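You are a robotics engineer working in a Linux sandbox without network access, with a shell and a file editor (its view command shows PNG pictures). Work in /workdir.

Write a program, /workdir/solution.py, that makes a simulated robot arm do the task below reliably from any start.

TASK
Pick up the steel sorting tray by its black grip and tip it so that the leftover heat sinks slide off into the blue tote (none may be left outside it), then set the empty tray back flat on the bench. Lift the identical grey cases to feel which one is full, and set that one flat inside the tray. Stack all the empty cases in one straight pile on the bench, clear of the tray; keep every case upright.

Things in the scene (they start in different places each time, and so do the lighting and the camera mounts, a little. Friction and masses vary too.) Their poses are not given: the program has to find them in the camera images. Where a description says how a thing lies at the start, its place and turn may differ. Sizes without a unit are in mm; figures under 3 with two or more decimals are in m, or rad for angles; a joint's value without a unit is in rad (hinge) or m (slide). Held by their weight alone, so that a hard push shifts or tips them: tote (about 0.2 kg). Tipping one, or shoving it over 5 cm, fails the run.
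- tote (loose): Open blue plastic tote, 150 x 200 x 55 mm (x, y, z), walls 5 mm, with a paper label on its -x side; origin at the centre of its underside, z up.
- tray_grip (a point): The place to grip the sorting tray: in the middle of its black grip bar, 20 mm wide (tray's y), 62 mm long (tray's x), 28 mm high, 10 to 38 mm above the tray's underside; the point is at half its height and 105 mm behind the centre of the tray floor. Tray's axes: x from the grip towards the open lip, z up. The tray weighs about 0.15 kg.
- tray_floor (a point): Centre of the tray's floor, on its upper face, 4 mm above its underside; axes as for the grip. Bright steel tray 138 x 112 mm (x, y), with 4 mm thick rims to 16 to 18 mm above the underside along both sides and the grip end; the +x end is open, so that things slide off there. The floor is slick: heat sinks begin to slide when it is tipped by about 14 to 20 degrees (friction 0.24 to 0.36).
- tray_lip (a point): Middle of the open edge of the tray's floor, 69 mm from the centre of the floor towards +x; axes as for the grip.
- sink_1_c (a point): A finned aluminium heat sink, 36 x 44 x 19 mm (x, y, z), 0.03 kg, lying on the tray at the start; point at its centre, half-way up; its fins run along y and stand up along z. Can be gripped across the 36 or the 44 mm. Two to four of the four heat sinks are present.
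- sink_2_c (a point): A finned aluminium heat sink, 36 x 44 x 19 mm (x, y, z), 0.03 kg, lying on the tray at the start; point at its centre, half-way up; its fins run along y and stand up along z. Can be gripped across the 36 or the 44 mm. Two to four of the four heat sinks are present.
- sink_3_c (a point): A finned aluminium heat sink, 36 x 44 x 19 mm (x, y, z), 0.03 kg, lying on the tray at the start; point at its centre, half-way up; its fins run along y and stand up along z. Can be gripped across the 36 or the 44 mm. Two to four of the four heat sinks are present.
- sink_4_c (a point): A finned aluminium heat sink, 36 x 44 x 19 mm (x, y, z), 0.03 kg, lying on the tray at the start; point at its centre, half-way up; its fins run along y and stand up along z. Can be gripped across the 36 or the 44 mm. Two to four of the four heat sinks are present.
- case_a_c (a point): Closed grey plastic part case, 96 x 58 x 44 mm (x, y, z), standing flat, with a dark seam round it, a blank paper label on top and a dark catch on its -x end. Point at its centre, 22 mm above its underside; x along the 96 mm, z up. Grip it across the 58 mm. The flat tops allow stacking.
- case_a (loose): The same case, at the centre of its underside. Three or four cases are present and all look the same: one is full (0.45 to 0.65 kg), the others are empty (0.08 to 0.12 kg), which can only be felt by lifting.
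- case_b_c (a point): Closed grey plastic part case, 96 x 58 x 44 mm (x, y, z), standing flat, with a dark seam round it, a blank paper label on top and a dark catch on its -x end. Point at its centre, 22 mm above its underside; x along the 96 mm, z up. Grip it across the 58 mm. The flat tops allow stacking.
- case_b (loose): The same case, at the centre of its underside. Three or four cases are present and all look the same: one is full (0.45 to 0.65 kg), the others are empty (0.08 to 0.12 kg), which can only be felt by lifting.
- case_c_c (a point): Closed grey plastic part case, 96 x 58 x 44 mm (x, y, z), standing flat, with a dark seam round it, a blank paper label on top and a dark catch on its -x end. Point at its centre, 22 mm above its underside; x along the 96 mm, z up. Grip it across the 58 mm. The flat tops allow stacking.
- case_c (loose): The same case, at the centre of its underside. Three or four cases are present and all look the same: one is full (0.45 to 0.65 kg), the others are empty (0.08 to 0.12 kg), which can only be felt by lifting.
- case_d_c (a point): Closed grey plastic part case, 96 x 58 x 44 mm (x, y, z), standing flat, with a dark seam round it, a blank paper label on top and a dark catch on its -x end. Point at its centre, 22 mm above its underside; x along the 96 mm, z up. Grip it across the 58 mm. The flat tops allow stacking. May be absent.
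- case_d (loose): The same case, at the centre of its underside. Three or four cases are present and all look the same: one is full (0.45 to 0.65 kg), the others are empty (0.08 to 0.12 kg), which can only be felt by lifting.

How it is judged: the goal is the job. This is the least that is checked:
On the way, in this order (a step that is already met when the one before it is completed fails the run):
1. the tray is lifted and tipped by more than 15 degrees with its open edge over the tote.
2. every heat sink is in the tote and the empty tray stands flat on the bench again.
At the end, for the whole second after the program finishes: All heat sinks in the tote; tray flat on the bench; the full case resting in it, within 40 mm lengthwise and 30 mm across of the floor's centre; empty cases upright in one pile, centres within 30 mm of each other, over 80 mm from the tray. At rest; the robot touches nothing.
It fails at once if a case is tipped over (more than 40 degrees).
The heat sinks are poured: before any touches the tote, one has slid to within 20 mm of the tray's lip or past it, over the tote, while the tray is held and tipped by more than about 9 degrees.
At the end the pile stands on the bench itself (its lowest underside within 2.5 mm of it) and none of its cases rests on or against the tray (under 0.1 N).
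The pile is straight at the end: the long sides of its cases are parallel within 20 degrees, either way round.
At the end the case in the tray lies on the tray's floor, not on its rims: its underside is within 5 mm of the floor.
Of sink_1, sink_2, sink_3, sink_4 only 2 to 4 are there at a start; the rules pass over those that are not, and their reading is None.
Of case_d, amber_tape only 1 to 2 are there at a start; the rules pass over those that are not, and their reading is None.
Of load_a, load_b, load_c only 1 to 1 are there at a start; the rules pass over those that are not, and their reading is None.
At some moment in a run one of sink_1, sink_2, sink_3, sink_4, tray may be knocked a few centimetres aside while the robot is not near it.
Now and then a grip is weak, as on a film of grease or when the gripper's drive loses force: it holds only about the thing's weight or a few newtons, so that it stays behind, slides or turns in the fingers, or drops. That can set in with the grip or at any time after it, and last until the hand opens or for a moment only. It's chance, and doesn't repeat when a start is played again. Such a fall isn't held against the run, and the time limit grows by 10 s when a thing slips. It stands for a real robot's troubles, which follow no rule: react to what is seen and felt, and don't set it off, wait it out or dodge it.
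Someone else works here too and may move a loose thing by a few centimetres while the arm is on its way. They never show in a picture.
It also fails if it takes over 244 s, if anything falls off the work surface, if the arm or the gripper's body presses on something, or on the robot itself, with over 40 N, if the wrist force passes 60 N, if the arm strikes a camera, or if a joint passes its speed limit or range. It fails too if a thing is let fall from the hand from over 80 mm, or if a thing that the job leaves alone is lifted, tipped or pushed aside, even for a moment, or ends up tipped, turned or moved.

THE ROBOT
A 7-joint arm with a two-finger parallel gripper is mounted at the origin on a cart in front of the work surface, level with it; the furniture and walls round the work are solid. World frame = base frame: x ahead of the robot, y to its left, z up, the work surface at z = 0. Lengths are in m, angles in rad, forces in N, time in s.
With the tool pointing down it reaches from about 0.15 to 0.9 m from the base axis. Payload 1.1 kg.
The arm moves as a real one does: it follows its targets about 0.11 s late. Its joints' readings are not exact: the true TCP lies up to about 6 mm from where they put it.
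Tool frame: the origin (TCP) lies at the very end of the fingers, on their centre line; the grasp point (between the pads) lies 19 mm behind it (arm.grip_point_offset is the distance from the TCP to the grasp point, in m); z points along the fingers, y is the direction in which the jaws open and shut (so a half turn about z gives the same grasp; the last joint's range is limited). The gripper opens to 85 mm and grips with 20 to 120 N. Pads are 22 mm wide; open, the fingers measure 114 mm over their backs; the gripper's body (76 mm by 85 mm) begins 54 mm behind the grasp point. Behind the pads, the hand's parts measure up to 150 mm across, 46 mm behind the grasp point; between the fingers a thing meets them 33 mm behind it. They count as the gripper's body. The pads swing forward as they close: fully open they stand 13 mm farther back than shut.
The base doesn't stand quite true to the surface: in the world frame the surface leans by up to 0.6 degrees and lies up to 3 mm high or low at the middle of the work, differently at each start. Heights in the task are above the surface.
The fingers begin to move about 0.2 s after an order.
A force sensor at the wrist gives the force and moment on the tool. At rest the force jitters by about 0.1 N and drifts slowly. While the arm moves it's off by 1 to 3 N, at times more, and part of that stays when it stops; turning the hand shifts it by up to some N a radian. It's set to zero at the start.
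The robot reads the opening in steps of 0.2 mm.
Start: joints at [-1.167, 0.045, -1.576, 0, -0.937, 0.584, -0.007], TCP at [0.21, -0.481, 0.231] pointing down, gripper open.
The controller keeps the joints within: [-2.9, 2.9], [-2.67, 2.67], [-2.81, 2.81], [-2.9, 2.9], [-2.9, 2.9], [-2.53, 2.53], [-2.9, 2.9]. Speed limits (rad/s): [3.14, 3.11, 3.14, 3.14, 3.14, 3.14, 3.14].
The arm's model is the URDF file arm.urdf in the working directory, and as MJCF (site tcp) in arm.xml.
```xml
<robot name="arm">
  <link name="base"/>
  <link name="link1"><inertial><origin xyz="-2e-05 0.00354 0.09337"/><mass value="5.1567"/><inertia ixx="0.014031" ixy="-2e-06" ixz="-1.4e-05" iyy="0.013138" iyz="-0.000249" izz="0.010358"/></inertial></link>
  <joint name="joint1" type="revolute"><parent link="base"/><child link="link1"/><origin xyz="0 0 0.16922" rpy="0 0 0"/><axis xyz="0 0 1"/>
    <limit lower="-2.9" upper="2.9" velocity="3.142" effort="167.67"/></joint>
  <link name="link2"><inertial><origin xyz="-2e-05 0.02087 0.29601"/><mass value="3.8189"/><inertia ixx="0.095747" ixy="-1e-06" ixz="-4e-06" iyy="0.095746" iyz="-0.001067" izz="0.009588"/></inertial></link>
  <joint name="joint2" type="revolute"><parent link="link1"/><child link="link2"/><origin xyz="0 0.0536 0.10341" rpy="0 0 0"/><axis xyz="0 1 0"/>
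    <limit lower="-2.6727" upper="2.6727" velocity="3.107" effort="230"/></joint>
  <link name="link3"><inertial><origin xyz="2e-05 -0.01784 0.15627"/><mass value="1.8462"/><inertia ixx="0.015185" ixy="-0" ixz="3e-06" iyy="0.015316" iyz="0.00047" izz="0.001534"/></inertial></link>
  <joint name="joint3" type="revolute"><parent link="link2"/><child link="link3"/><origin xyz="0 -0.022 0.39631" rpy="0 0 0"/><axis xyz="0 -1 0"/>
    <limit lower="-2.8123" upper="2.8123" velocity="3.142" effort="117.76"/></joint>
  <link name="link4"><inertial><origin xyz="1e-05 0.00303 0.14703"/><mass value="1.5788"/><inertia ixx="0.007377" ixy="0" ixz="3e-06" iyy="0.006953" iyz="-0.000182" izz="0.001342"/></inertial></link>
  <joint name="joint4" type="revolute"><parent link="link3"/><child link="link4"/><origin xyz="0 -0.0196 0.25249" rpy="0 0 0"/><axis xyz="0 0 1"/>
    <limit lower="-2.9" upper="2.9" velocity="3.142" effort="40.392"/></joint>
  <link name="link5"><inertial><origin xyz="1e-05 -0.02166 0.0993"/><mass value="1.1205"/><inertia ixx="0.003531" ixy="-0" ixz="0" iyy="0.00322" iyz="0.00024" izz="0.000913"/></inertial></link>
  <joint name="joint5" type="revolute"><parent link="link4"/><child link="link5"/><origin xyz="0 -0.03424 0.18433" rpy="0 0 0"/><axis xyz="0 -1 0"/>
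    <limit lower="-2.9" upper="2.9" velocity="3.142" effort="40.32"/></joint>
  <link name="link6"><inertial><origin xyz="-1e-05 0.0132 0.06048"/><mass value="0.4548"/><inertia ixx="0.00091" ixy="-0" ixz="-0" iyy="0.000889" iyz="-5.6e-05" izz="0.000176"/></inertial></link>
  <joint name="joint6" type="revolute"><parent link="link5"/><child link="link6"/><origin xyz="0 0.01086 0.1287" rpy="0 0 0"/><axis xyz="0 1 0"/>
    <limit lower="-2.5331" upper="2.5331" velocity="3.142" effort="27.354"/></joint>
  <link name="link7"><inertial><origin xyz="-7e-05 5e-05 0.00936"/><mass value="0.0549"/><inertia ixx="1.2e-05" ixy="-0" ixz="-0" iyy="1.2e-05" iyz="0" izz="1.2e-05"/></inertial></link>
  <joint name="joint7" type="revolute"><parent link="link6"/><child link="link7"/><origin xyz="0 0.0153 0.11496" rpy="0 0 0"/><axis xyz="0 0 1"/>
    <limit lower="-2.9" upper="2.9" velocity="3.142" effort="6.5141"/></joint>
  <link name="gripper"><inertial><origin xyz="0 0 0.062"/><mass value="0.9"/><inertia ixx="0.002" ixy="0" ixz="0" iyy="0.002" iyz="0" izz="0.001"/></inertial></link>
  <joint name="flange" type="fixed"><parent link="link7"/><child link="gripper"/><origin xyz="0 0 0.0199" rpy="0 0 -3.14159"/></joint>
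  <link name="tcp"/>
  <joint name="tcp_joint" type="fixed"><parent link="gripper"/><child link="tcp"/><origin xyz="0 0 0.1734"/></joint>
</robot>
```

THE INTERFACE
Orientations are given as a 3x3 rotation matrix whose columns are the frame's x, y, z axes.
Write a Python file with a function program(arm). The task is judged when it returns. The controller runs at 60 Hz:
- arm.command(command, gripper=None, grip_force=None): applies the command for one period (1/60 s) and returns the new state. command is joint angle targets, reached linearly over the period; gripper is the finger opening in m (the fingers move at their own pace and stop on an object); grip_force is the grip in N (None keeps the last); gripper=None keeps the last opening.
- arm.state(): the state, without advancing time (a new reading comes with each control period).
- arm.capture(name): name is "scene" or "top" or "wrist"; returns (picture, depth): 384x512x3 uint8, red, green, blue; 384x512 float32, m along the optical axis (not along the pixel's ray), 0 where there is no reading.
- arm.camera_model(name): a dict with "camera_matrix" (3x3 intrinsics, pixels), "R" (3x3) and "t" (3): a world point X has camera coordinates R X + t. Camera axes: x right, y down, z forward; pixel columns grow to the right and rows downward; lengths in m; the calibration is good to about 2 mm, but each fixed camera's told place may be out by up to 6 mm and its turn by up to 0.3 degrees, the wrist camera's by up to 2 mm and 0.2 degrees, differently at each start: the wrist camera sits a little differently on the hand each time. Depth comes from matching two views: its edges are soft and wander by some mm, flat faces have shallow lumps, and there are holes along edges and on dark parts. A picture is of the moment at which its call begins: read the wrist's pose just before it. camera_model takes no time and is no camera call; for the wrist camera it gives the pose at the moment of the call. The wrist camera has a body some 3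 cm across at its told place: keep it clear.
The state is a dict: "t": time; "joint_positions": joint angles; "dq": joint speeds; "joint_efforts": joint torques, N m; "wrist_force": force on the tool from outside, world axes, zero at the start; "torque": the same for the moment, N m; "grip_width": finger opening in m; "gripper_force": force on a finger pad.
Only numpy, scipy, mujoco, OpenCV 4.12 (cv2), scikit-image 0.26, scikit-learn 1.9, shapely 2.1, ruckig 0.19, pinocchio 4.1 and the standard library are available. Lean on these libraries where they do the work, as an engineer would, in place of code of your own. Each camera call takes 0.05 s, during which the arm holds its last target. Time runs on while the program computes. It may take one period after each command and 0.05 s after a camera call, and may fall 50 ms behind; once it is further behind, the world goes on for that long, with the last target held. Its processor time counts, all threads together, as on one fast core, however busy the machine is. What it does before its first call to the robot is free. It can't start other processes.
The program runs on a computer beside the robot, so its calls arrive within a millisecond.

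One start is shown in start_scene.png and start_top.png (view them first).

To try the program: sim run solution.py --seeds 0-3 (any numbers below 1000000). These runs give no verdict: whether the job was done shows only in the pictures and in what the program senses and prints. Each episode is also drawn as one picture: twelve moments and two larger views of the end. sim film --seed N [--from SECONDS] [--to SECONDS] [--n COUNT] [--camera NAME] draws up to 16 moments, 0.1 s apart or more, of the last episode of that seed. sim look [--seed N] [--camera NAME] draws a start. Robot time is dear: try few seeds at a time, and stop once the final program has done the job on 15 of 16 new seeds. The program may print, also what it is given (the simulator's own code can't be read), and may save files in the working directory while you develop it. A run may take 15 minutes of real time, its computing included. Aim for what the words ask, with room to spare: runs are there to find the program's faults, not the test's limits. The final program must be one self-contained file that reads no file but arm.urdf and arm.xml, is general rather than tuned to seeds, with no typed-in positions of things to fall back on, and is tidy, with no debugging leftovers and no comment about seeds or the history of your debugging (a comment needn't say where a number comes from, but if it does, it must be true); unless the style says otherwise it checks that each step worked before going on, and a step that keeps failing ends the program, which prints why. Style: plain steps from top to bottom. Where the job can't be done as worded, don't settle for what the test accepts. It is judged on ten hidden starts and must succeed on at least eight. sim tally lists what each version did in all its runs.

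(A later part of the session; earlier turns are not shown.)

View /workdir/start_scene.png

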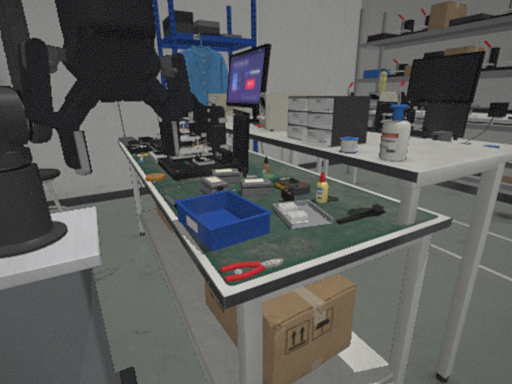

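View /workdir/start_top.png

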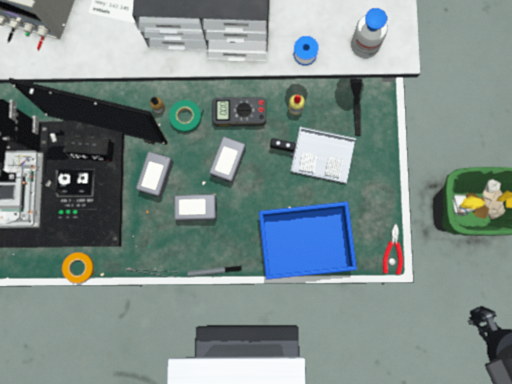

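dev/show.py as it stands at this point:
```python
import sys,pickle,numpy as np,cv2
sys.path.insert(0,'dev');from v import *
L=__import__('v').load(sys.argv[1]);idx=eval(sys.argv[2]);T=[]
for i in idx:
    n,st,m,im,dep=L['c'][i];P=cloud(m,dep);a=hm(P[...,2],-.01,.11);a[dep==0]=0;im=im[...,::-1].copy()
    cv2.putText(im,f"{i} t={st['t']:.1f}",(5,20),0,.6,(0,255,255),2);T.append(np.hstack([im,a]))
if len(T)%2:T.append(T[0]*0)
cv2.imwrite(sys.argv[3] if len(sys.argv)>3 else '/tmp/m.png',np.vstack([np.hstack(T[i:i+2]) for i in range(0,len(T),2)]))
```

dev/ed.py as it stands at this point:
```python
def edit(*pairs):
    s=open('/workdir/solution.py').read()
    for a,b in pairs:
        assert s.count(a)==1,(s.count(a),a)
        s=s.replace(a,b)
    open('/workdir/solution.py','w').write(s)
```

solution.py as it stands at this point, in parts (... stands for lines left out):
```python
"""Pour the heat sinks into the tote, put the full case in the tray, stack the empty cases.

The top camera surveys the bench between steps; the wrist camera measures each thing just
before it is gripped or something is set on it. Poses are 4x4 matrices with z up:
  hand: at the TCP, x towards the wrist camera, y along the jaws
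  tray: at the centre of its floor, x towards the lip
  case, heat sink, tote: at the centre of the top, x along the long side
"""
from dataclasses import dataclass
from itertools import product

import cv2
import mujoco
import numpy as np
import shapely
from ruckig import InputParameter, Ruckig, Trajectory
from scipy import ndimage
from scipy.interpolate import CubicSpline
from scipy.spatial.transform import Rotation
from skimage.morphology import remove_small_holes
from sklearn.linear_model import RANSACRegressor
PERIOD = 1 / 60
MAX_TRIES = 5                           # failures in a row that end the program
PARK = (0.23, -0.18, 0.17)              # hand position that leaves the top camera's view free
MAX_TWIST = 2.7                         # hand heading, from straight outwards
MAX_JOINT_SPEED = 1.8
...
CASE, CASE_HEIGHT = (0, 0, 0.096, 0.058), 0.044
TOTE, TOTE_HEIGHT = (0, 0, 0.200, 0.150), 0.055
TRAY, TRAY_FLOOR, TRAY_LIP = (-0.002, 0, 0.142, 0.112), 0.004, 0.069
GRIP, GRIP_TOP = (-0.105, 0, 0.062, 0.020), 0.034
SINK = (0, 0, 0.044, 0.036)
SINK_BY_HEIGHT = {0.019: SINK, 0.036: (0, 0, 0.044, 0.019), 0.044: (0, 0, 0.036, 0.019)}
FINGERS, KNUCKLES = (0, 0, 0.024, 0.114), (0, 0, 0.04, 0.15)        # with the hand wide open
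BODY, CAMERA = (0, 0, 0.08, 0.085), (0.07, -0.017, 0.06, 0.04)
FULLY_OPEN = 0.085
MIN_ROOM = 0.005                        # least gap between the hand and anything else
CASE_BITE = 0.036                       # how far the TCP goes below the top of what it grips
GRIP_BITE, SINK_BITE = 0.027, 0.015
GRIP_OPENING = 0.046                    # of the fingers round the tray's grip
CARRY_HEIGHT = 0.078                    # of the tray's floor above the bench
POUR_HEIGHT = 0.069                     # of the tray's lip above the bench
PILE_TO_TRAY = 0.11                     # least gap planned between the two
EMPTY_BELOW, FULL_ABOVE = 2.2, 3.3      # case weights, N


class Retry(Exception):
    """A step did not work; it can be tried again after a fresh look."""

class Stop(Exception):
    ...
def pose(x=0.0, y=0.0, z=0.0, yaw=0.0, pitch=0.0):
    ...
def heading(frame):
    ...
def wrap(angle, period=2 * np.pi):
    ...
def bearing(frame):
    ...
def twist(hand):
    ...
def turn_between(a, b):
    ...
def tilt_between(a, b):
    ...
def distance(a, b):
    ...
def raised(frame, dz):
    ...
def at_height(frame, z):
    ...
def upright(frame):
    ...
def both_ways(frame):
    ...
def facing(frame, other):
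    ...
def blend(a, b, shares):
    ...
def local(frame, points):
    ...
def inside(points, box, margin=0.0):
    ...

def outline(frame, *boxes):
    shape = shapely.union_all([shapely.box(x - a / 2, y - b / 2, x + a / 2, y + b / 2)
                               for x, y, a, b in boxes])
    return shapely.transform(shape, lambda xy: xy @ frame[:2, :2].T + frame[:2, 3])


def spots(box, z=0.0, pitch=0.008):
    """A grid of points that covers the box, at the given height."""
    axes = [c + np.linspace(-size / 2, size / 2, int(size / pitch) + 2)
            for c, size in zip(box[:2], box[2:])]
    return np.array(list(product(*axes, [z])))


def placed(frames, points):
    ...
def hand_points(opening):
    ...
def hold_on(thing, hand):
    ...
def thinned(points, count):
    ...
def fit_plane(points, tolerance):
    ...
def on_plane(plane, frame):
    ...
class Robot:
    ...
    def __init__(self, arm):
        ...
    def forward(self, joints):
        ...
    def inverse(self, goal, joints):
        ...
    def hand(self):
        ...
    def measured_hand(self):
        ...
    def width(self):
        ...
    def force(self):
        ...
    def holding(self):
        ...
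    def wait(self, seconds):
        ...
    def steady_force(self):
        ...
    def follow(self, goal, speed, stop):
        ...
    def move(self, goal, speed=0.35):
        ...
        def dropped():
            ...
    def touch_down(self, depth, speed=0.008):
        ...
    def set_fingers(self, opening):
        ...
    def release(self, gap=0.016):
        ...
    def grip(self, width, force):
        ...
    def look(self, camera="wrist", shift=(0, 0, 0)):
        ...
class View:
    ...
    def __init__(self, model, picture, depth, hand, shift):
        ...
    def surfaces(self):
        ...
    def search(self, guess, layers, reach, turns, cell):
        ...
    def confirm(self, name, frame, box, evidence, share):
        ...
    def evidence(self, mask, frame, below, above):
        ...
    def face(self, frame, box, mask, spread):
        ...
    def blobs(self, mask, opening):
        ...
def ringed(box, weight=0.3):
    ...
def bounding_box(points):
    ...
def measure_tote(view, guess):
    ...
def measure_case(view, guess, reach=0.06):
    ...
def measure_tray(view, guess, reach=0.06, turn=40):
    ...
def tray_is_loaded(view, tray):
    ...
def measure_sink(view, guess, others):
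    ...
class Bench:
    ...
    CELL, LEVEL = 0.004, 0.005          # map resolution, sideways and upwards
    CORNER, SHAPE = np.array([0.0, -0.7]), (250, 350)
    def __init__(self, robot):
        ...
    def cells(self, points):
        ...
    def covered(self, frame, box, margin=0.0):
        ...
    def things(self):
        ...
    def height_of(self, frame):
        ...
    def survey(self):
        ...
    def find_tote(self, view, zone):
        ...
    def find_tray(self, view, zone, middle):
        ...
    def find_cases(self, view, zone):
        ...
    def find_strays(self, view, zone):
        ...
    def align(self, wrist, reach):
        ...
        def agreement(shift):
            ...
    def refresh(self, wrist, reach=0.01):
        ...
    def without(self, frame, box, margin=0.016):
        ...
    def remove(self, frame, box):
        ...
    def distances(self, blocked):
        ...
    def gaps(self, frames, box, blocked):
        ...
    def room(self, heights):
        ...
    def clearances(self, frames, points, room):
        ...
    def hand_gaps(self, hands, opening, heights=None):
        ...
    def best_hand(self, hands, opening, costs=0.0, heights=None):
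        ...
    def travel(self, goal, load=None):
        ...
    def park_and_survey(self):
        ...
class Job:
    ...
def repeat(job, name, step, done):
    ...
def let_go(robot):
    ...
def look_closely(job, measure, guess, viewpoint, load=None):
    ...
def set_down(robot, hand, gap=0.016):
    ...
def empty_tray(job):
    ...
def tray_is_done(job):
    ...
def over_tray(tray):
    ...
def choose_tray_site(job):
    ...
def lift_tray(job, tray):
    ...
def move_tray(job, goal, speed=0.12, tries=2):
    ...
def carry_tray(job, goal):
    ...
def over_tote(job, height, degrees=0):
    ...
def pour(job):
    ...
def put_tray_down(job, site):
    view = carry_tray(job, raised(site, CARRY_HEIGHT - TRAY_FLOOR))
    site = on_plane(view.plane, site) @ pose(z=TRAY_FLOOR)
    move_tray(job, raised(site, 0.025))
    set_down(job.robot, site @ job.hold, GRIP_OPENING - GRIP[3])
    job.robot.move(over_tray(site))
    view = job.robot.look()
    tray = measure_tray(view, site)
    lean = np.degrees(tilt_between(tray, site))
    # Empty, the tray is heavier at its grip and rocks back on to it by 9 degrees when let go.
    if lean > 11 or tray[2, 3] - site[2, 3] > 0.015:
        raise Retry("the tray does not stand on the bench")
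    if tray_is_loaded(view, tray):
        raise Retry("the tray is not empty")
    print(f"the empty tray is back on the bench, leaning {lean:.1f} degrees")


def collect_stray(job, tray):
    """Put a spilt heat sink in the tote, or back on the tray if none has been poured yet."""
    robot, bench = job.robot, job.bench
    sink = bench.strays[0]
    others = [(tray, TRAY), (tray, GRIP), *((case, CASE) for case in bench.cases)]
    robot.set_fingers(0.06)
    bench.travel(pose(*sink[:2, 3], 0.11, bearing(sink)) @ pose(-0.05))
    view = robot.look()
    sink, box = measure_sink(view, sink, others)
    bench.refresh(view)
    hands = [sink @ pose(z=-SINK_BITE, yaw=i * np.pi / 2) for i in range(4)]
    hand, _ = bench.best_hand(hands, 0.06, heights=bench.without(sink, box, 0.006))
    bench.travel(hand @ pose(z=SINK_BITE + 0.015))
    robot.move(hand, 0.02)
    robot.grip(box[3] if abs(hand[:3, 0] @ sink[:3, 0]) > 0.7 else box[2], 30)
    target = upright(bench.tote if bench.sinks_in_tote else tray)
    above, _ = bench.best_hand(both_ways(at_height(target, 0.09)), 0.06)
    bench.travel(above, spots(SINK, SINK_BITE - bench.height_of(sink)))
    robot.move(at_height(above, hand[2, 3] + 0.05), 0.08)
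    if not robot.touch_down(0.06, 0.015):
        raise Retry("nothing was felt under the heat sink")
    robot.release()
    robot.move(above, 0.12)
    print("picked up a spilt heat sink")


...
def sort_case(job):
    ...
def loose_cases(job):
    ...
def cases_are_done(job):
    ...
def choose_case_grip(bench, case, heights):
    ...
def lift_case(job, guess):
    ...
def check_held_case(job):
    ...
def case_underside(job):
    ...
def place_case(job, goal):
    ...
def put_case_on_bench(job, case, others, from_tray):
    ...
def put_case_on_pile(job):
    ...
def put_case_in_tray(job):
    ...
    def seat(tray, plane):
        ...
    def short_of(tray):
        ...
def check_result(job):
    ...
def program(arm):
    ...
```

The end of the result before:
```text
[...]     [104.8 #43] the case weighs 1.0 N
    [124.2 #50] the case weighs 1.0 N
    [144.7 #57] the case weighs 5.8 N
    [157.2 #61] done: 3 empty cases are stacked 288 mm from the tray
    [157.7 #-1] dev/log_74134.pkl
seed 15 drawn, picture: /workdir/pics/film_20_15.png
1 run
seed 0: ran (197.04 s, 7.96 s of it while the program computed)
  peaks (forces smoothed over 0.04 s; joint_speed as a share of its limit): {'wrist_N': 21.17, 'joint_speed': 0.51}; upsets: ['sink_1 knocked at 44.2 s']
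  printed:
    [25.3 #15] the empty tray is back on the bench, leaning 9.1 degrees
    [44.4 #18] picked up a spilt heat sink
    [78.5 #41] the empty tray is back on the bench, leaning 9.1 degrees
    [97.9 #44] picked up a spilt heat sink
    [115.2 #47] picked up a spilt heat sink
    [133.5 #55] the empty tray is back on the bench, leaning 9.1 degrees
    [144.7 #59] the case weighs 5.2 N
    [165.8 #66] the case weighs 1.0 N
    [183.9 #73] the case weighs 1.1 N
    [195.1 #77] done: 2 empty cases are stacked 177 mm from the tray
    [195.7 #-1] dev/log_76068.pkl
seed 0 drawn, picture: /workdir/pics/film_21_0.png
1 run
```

```bash
cd /workdir; python3 dev/show.py dev/log_76068.pkl "[16,18,19,42,44,47,56,77]"; python3 -m pyflakes solution.py; awk 'length>101' solution.py; sed -n '/^class Bench/,/def align/p' solution.py | head -50
```

View /tmp/m.png

```text
        gaps = self.clearances(hands, points, self.room(self.heights if heights is None else heights))
class Bench:
    """What is where on the bench, and a height map for keeping the hand clear of it."""

    CELL, LEVEL = 0.004, 0.005          # map resolution, sideways and upwards
    CORNER, SHAPE = np.array([0.0, -0.7]), (250, 350)

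    def __init__(self, robot):
        self.robot = robot
        self.shift = np.zeros(3)        # from the top camera's world to the arm's
        xy = (np.moveaxis(np.indices(self.SHAPE), 0, -1) + 0.5) * self.CELL + self.CORNER
        self.centres = np.dstack([xy, np.zeros(self.SHAPE)])
        self.zone = None                # cells that no clutter stands on
        self.survey()
        if not 3 <= len(self.cases) <= 4:
            raise Retry(f"{len(self.cases)} cases are in view, not three or four")

    def cells(self, points):
        index = ((points[..., :2] - self.CORNER) / self.CELL).astype(int)
        return index[..., 0].clip(0, self.SHAPE[0] - 1), index[..., 1].clip(0, self.SHAPE[1] - 1)

    def covered(self, frame, box, margin=0.0):
        return inside(local(upright(frame), self.centres), box, margin)

    def things(self):
        return [(self.tray, TRAY), (self.tray, GRIP), (self.tote, TOTE),
                *((case, CASE) for case in self.cases)]

    def height_of(self, frame):
        return frame[2, 3] - self.view.plane @ [*frame[:2, 3], 1]

    def survey(self):
        """Find everything in a picture from the top camera; the arm must be parked."""
        view = self.view = self.robot.look("top", self.shift)
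        reach = np.linalg.norm(view.hand[:2, 3])
        arm = (inside(local(pose(yaw=bearing(view.hand)), view.points), (0, 0, 2 * reach, 0), 0.14)
               & (view.height > 0.07))
        mat = view.green & (abs(view.height) < 0.008)
        bare = ndimage.binary_propagation(mat, mask=view.dull & (abs(view.height) < 0.006))
        bare = cv2.medianBlur(np.uint8(bare), 3) > 0
        self.heights, self.bare = np.zeros(self.SHAPE), np.zeros(self.SHAPE, bool)
        np.maximum.at(self.heights, self.cells(view.points[~arm]), view.height[~arm])
        self.bare[self.cells(view.points[bare])] = True
        self.bare = remove_small_holes(self.bare, max_size=6) & (self.heights < 0.014)

        if self.zone is None:
            zone = ~arm & (view.height > -0.02) & (view.height < 0.065)
        else:
            zone = ~arm & (view.height > -0.02) & self.zone[self.cells(view.points)]
        self.tote = self.find_tote(view, zone)
        self.tray = self.find_tray(view, zone, pose(*np.median(view.points[mat], axis=0)))
```

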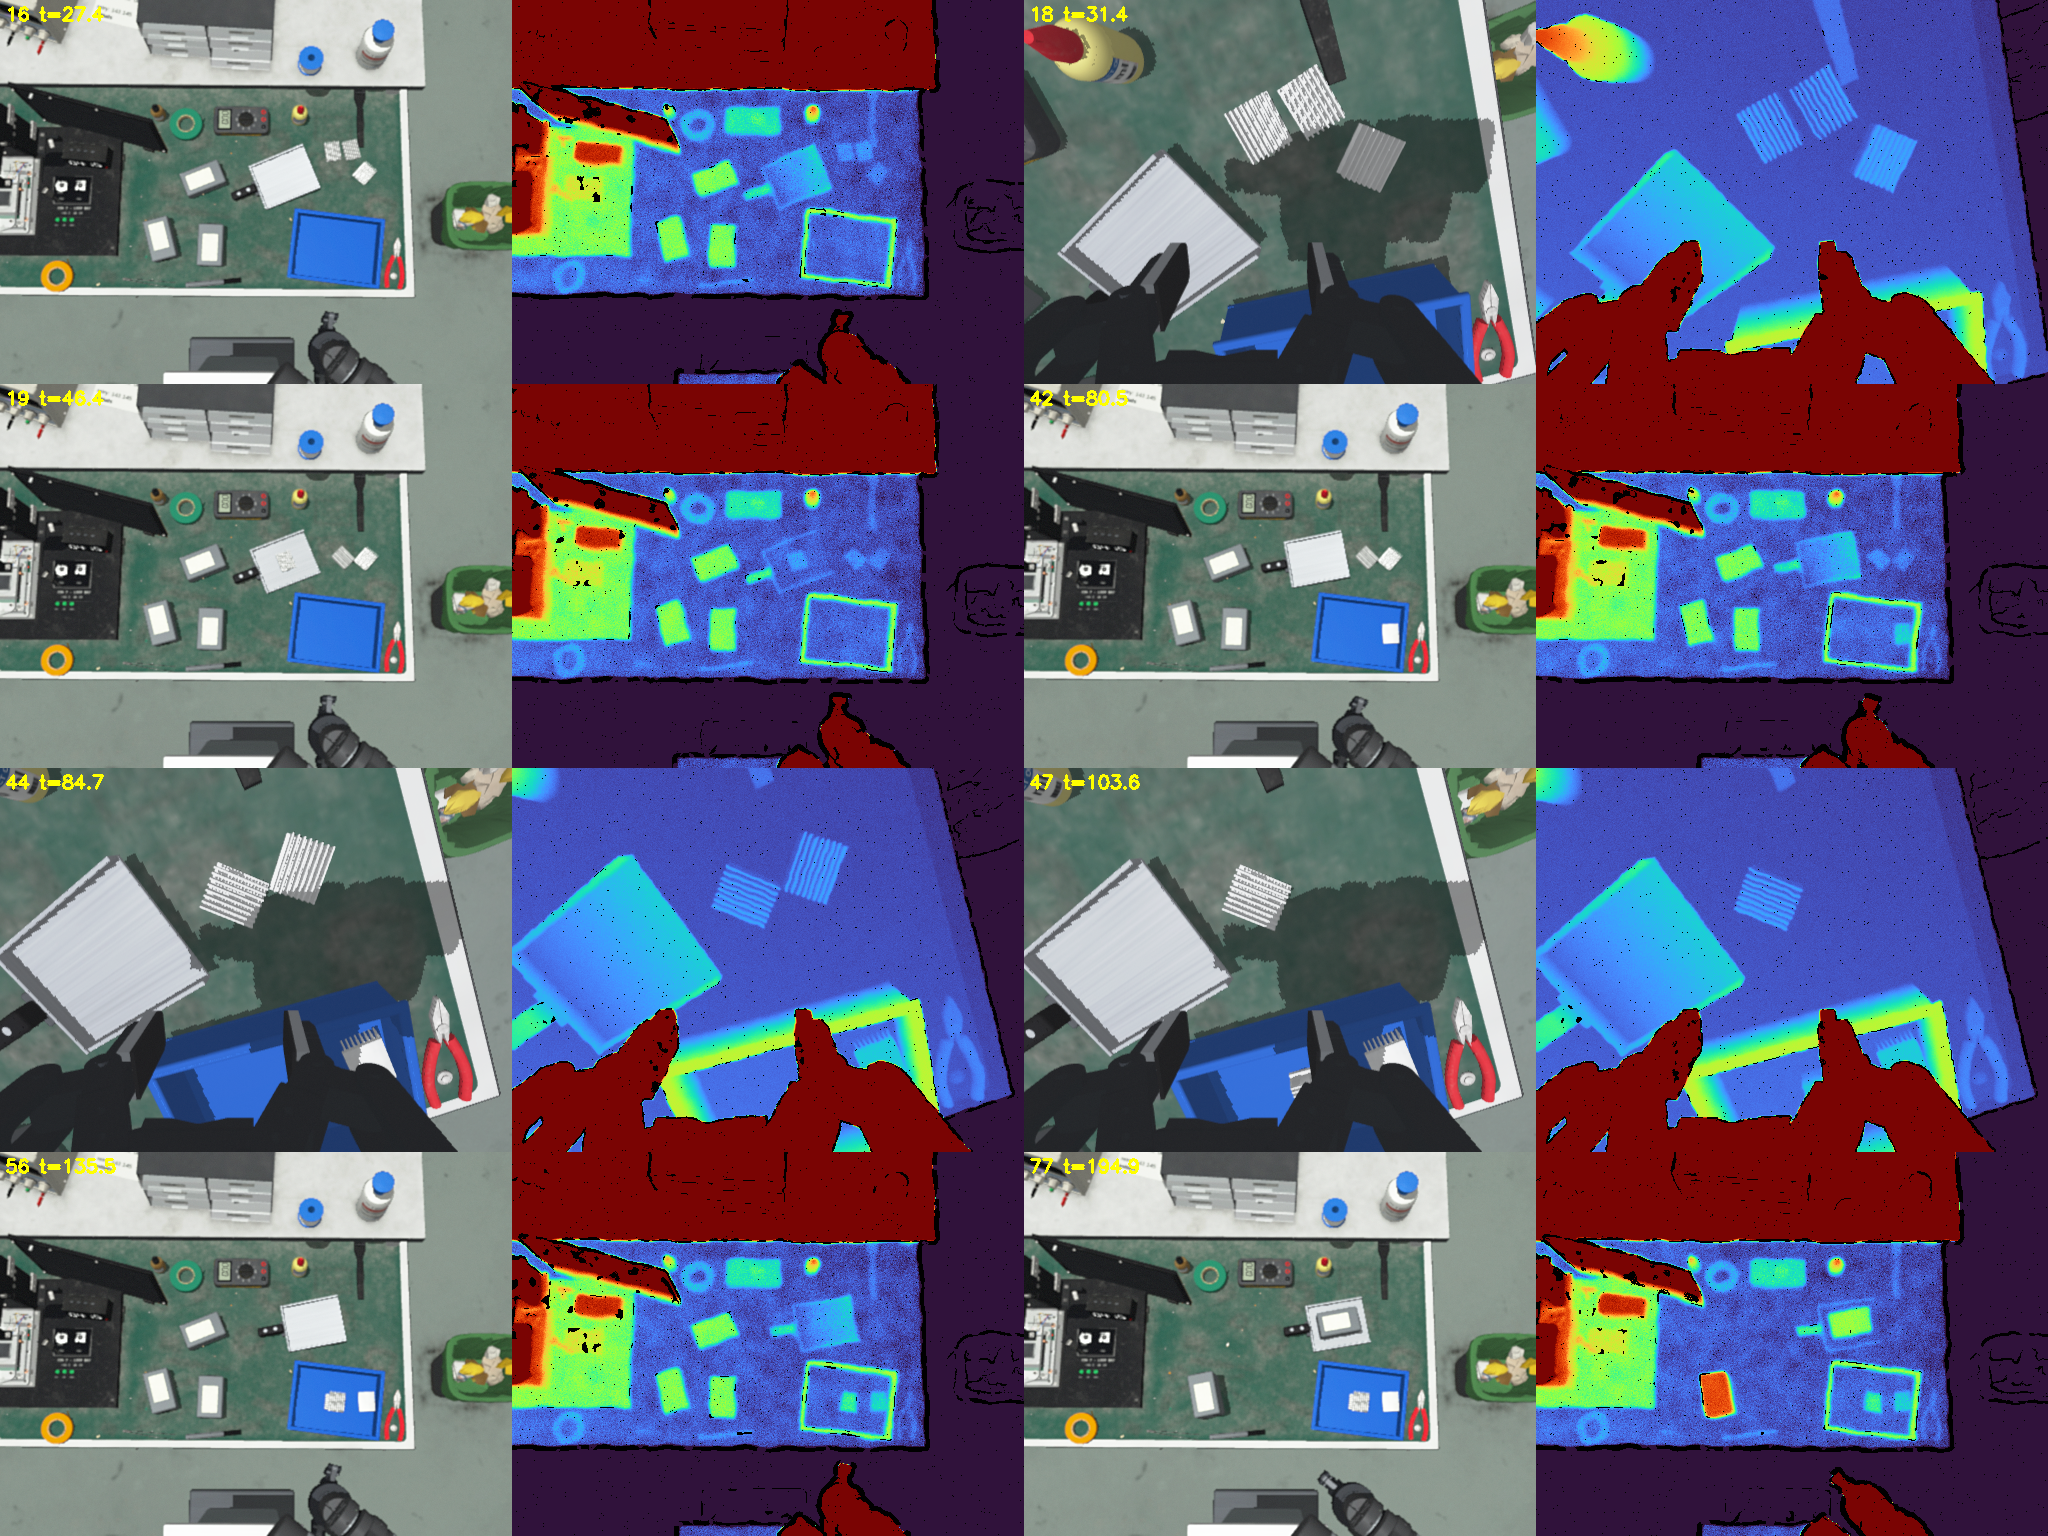

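```bash
cd /workdir/dev; python3 - <<'E'
from ed import edit
edit(("        gaps = self.clearances(hands, points, self.room(self.heights if heights is None else heights))\n","        room = self.room(self.heights if heights is None else heights)\n        gaps = self.clearances(hands, points, room)\n"),
("    target = upright(bench.tote if bench.sinks_in_tote else tray)\n","""    target = upright(tray)
    if bench.sinks_in_tote:
        target = min((upright(bench.tote) @ pose(x) for x in (0, -0.05, 0.05)),
                     key=lambda spot: bench.heights[bench.covered(spot, SINK)].max())
"""),
("""  case, heat sink, tote: at the centre of the top, x along the long side
""","""  case, heat sink, tote: at the centre of the top, x along the long side

The empty tray is heavier at its grip: it is set down flat, but when let go it rocks back on
to the grip by about 9 degrees, and lies flat again only once the full case is in it.
"""),
("    # Empty, the tray is heavier at its grip and rocks back on to it by 9 degrees when let go.\n    if lean > 11 or","    if lean > MAX_TRAY_LEAN or"),
("PILE_TO_TRAY = 0.11 ","MAX_TRAY_LEAN = 11                      # degrees, of the empty tray resting back on its grip\nPILE_TO_TRAY = 0.11 "),
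("def spots(box, z=0.0, pitch=0.008):","def spots(box, z=0.0, spacing=0.008):"),("int(size / pitch)","int(size / spacing)"),
)
E
cd ..; sim run solution.py --seeds 100-107
```

```text
seed 100: ran (193.72 s, 8.57 s of it while the program computed)
  peaks (forces smoothed over 0.04 s; joint_speed as a share of its limit): {'wrist_N': 18.84, 'joint_speed': 0.48}; upsets: ['tray knocked at 35.6 s']
  printed:
    the empty tray is back on the bench, leaning 9.1 degrees
    emptying the tray: the hand met something
    emptying the tray: the hand met something
    the empty tray is back on the bench, leaning 9.1 degrees
    emptying the tray: the hand met something
    emptying the tray: the hand met something
    the empty tray is back on the bench, leaning 9.1 degrees
    the case weighs 1.1 N
    the case weighs 1.4 N
    sorting the cases: the grip is weak
    the case weighs 5.4 N
    done: 2 empty cases are stacked 260 mm from the tray
seed 101: ran (127.22 s, 5.38 s of it while the program computed)
  peaks (forces smoothed over 0.04 s; joint_speed as a share of its limit): {'wrist_N': 18.76, 'joint_speed': 0.46}; upsets: ['sink_2 knocked at 26.4 s']
  printed:
    the empty tray is back on the bench, leaning 9.1 degrees
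    sorting the cases: the grip is weak
    the case weighs 1.3 N
    the case weighs 1.3 N
    the case weighs 1.2 N
    the case weighs 4.8 N
    done: 2 empty cases are stacked 227 mm from the tray
seed 102: ran (131.72 s, 5.28 s of it while the program computed)
  peaks (forces smoothed over 0.04 s; joint_speed as a share of its limit): {'wrist_N': 19.55, 'joint_speed': 0.37}; upsets: ['tote was moved 26 mm at 1.9 s', 'sink_4 knocked at 20.1 s']
  printed:
    the empty tray is back on the bench, leaning 9.0 degrees
    the case weighs 0.9 N
    sorting the cases: the grip is weak
    the case weighs 1.4 N
    the case weighs 1.1 N
    the case weighs 5.6 N
    done: 3 empty cases are stacked 284 mm from the tray
seed 103: ran (190.96 s, 7.34 s of it while the program computed)
  peaks (forces smoothed over 0.04 s; joint_speed as a share of its limit): {'wrist_N': 17.84, 'joint_speed': 0.5}; upsets: ['tote was moved 18 mm at 1.6 s', 'sink_4 knocked at 20.3 s']
  printed:
    the empty tray is back on the bench, leaning 9.1 degrees
    the case weighs 1.2 N
    the case weighs 0.9 N
    sorting the cases: there is no room for the hand where it has to go
    the case weighs 1.1 N
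    sorting the cases: there is no room for the hand where it has to go
    the case weighs 1.1 N
    the case weighs 1.0 N
    sorting the cases: there is no room for the hand where it has to go
    the case weighs 1.0 N
    the case weighs 6.4 N
    done: 3 empty cases are stacked 181 mm from the tray
seed 104: ran (97.14 s, 3.61 s of it while the program computed)
  peaks (forces smoothed over 0.04 s; joint_speed as a share of its limit): {'wrist_N': 18.56, 'joint_speed': 0.34}; upsets: ['sink_1 knocked at 25.2 s']
  printed:
    the empty tray is back on the bench, leaning 9.1 degrees
    the case weighs 6.0 N
    the case weighs 1.0 N
    the case weighs 1.1 N
    done: 2 empty cases are stacked 160 mm from the tray
seed 105: ran (99.16 s, 3.86 s of it while the program computed)
  peaks (forces smoothed over 0.04 s; joint_speed as a share of its limit): {'wrist_N': 18.68, 'joint_speed': 0.49}; upsets: ['tote was moved 29 mm at 1.8 s', 'sink_3 knocked at 25.3 s']
  printed:
    the empty tray is back on the bench, leaning 9.1 degrees
    the case weighs 5.9 N
    the case weighs 1.1 N
    the case weighs 1.2 N
    done: 2 empty cases are stacked 148 mm from the tray
seed 106: ran (119.11 s, 4.71 s of it while the program computed)
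  peaks (forces smoothed over 0.04 s; joint_speed as a share of its limit): {'wrist_N': 21.18, 'joint_speed': 0.5}; upsets: ['sink_2 knocked at 39.2 s']
  printed:
    the empty tray is back on the bench, leaning 9.1 degrees
    the case weighs 1.0 N
    the case weighs 6.0 N
    the case weighs 1.1 N
    the case weighs 1.0 N
    done: 3 empty cases are stacked 301 mm from the tray
seed 107: ran (169.02 s, 7.62 s of it while the program computed)
  peaks (forces smoothed over 0.04 s; joint_speed as a share of its limit): {'wrist_N': 19.44, 'joint_speed': 0.51}; upsets: ['sink_2 knocked at 44.5 s']
  printed:
    the empty tray is back on the bench, leaning 9.1 degrees
    sorting the cases: the grip is weak
    the case weighs 1.4 N
    sorting the cases: the grip is weak
    sorting the cases: the grip is weak
    the case weighs 1.1 N
    the case weighs 0.9 N
    the case weighs 5.2 N
    the case weighs 1.3 N
    done: 3 empty cases are stacked 222 mm from the tray
seed 100 drawn, picture: /workdir/pics/film_29_100.png
seed 101 drawn, picture: /workdir/pics/film_29_101.png
seed 102 drawn, picture: /workdir/pics/film_29_102.png
seed 103 drawn, picture: /workdir/pics/film_29_103.png
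seed 104 drawn, picture: /workdir/pics/film_29_104.png
seed 105 drawn, picture: /workdir/pics/film_29_105.png
seed 106 drawn, picture: /workdir/pics/film_29_106.png
seed 107 drawn, picture: /workdir/pics/film_29_107.png
8 run
```

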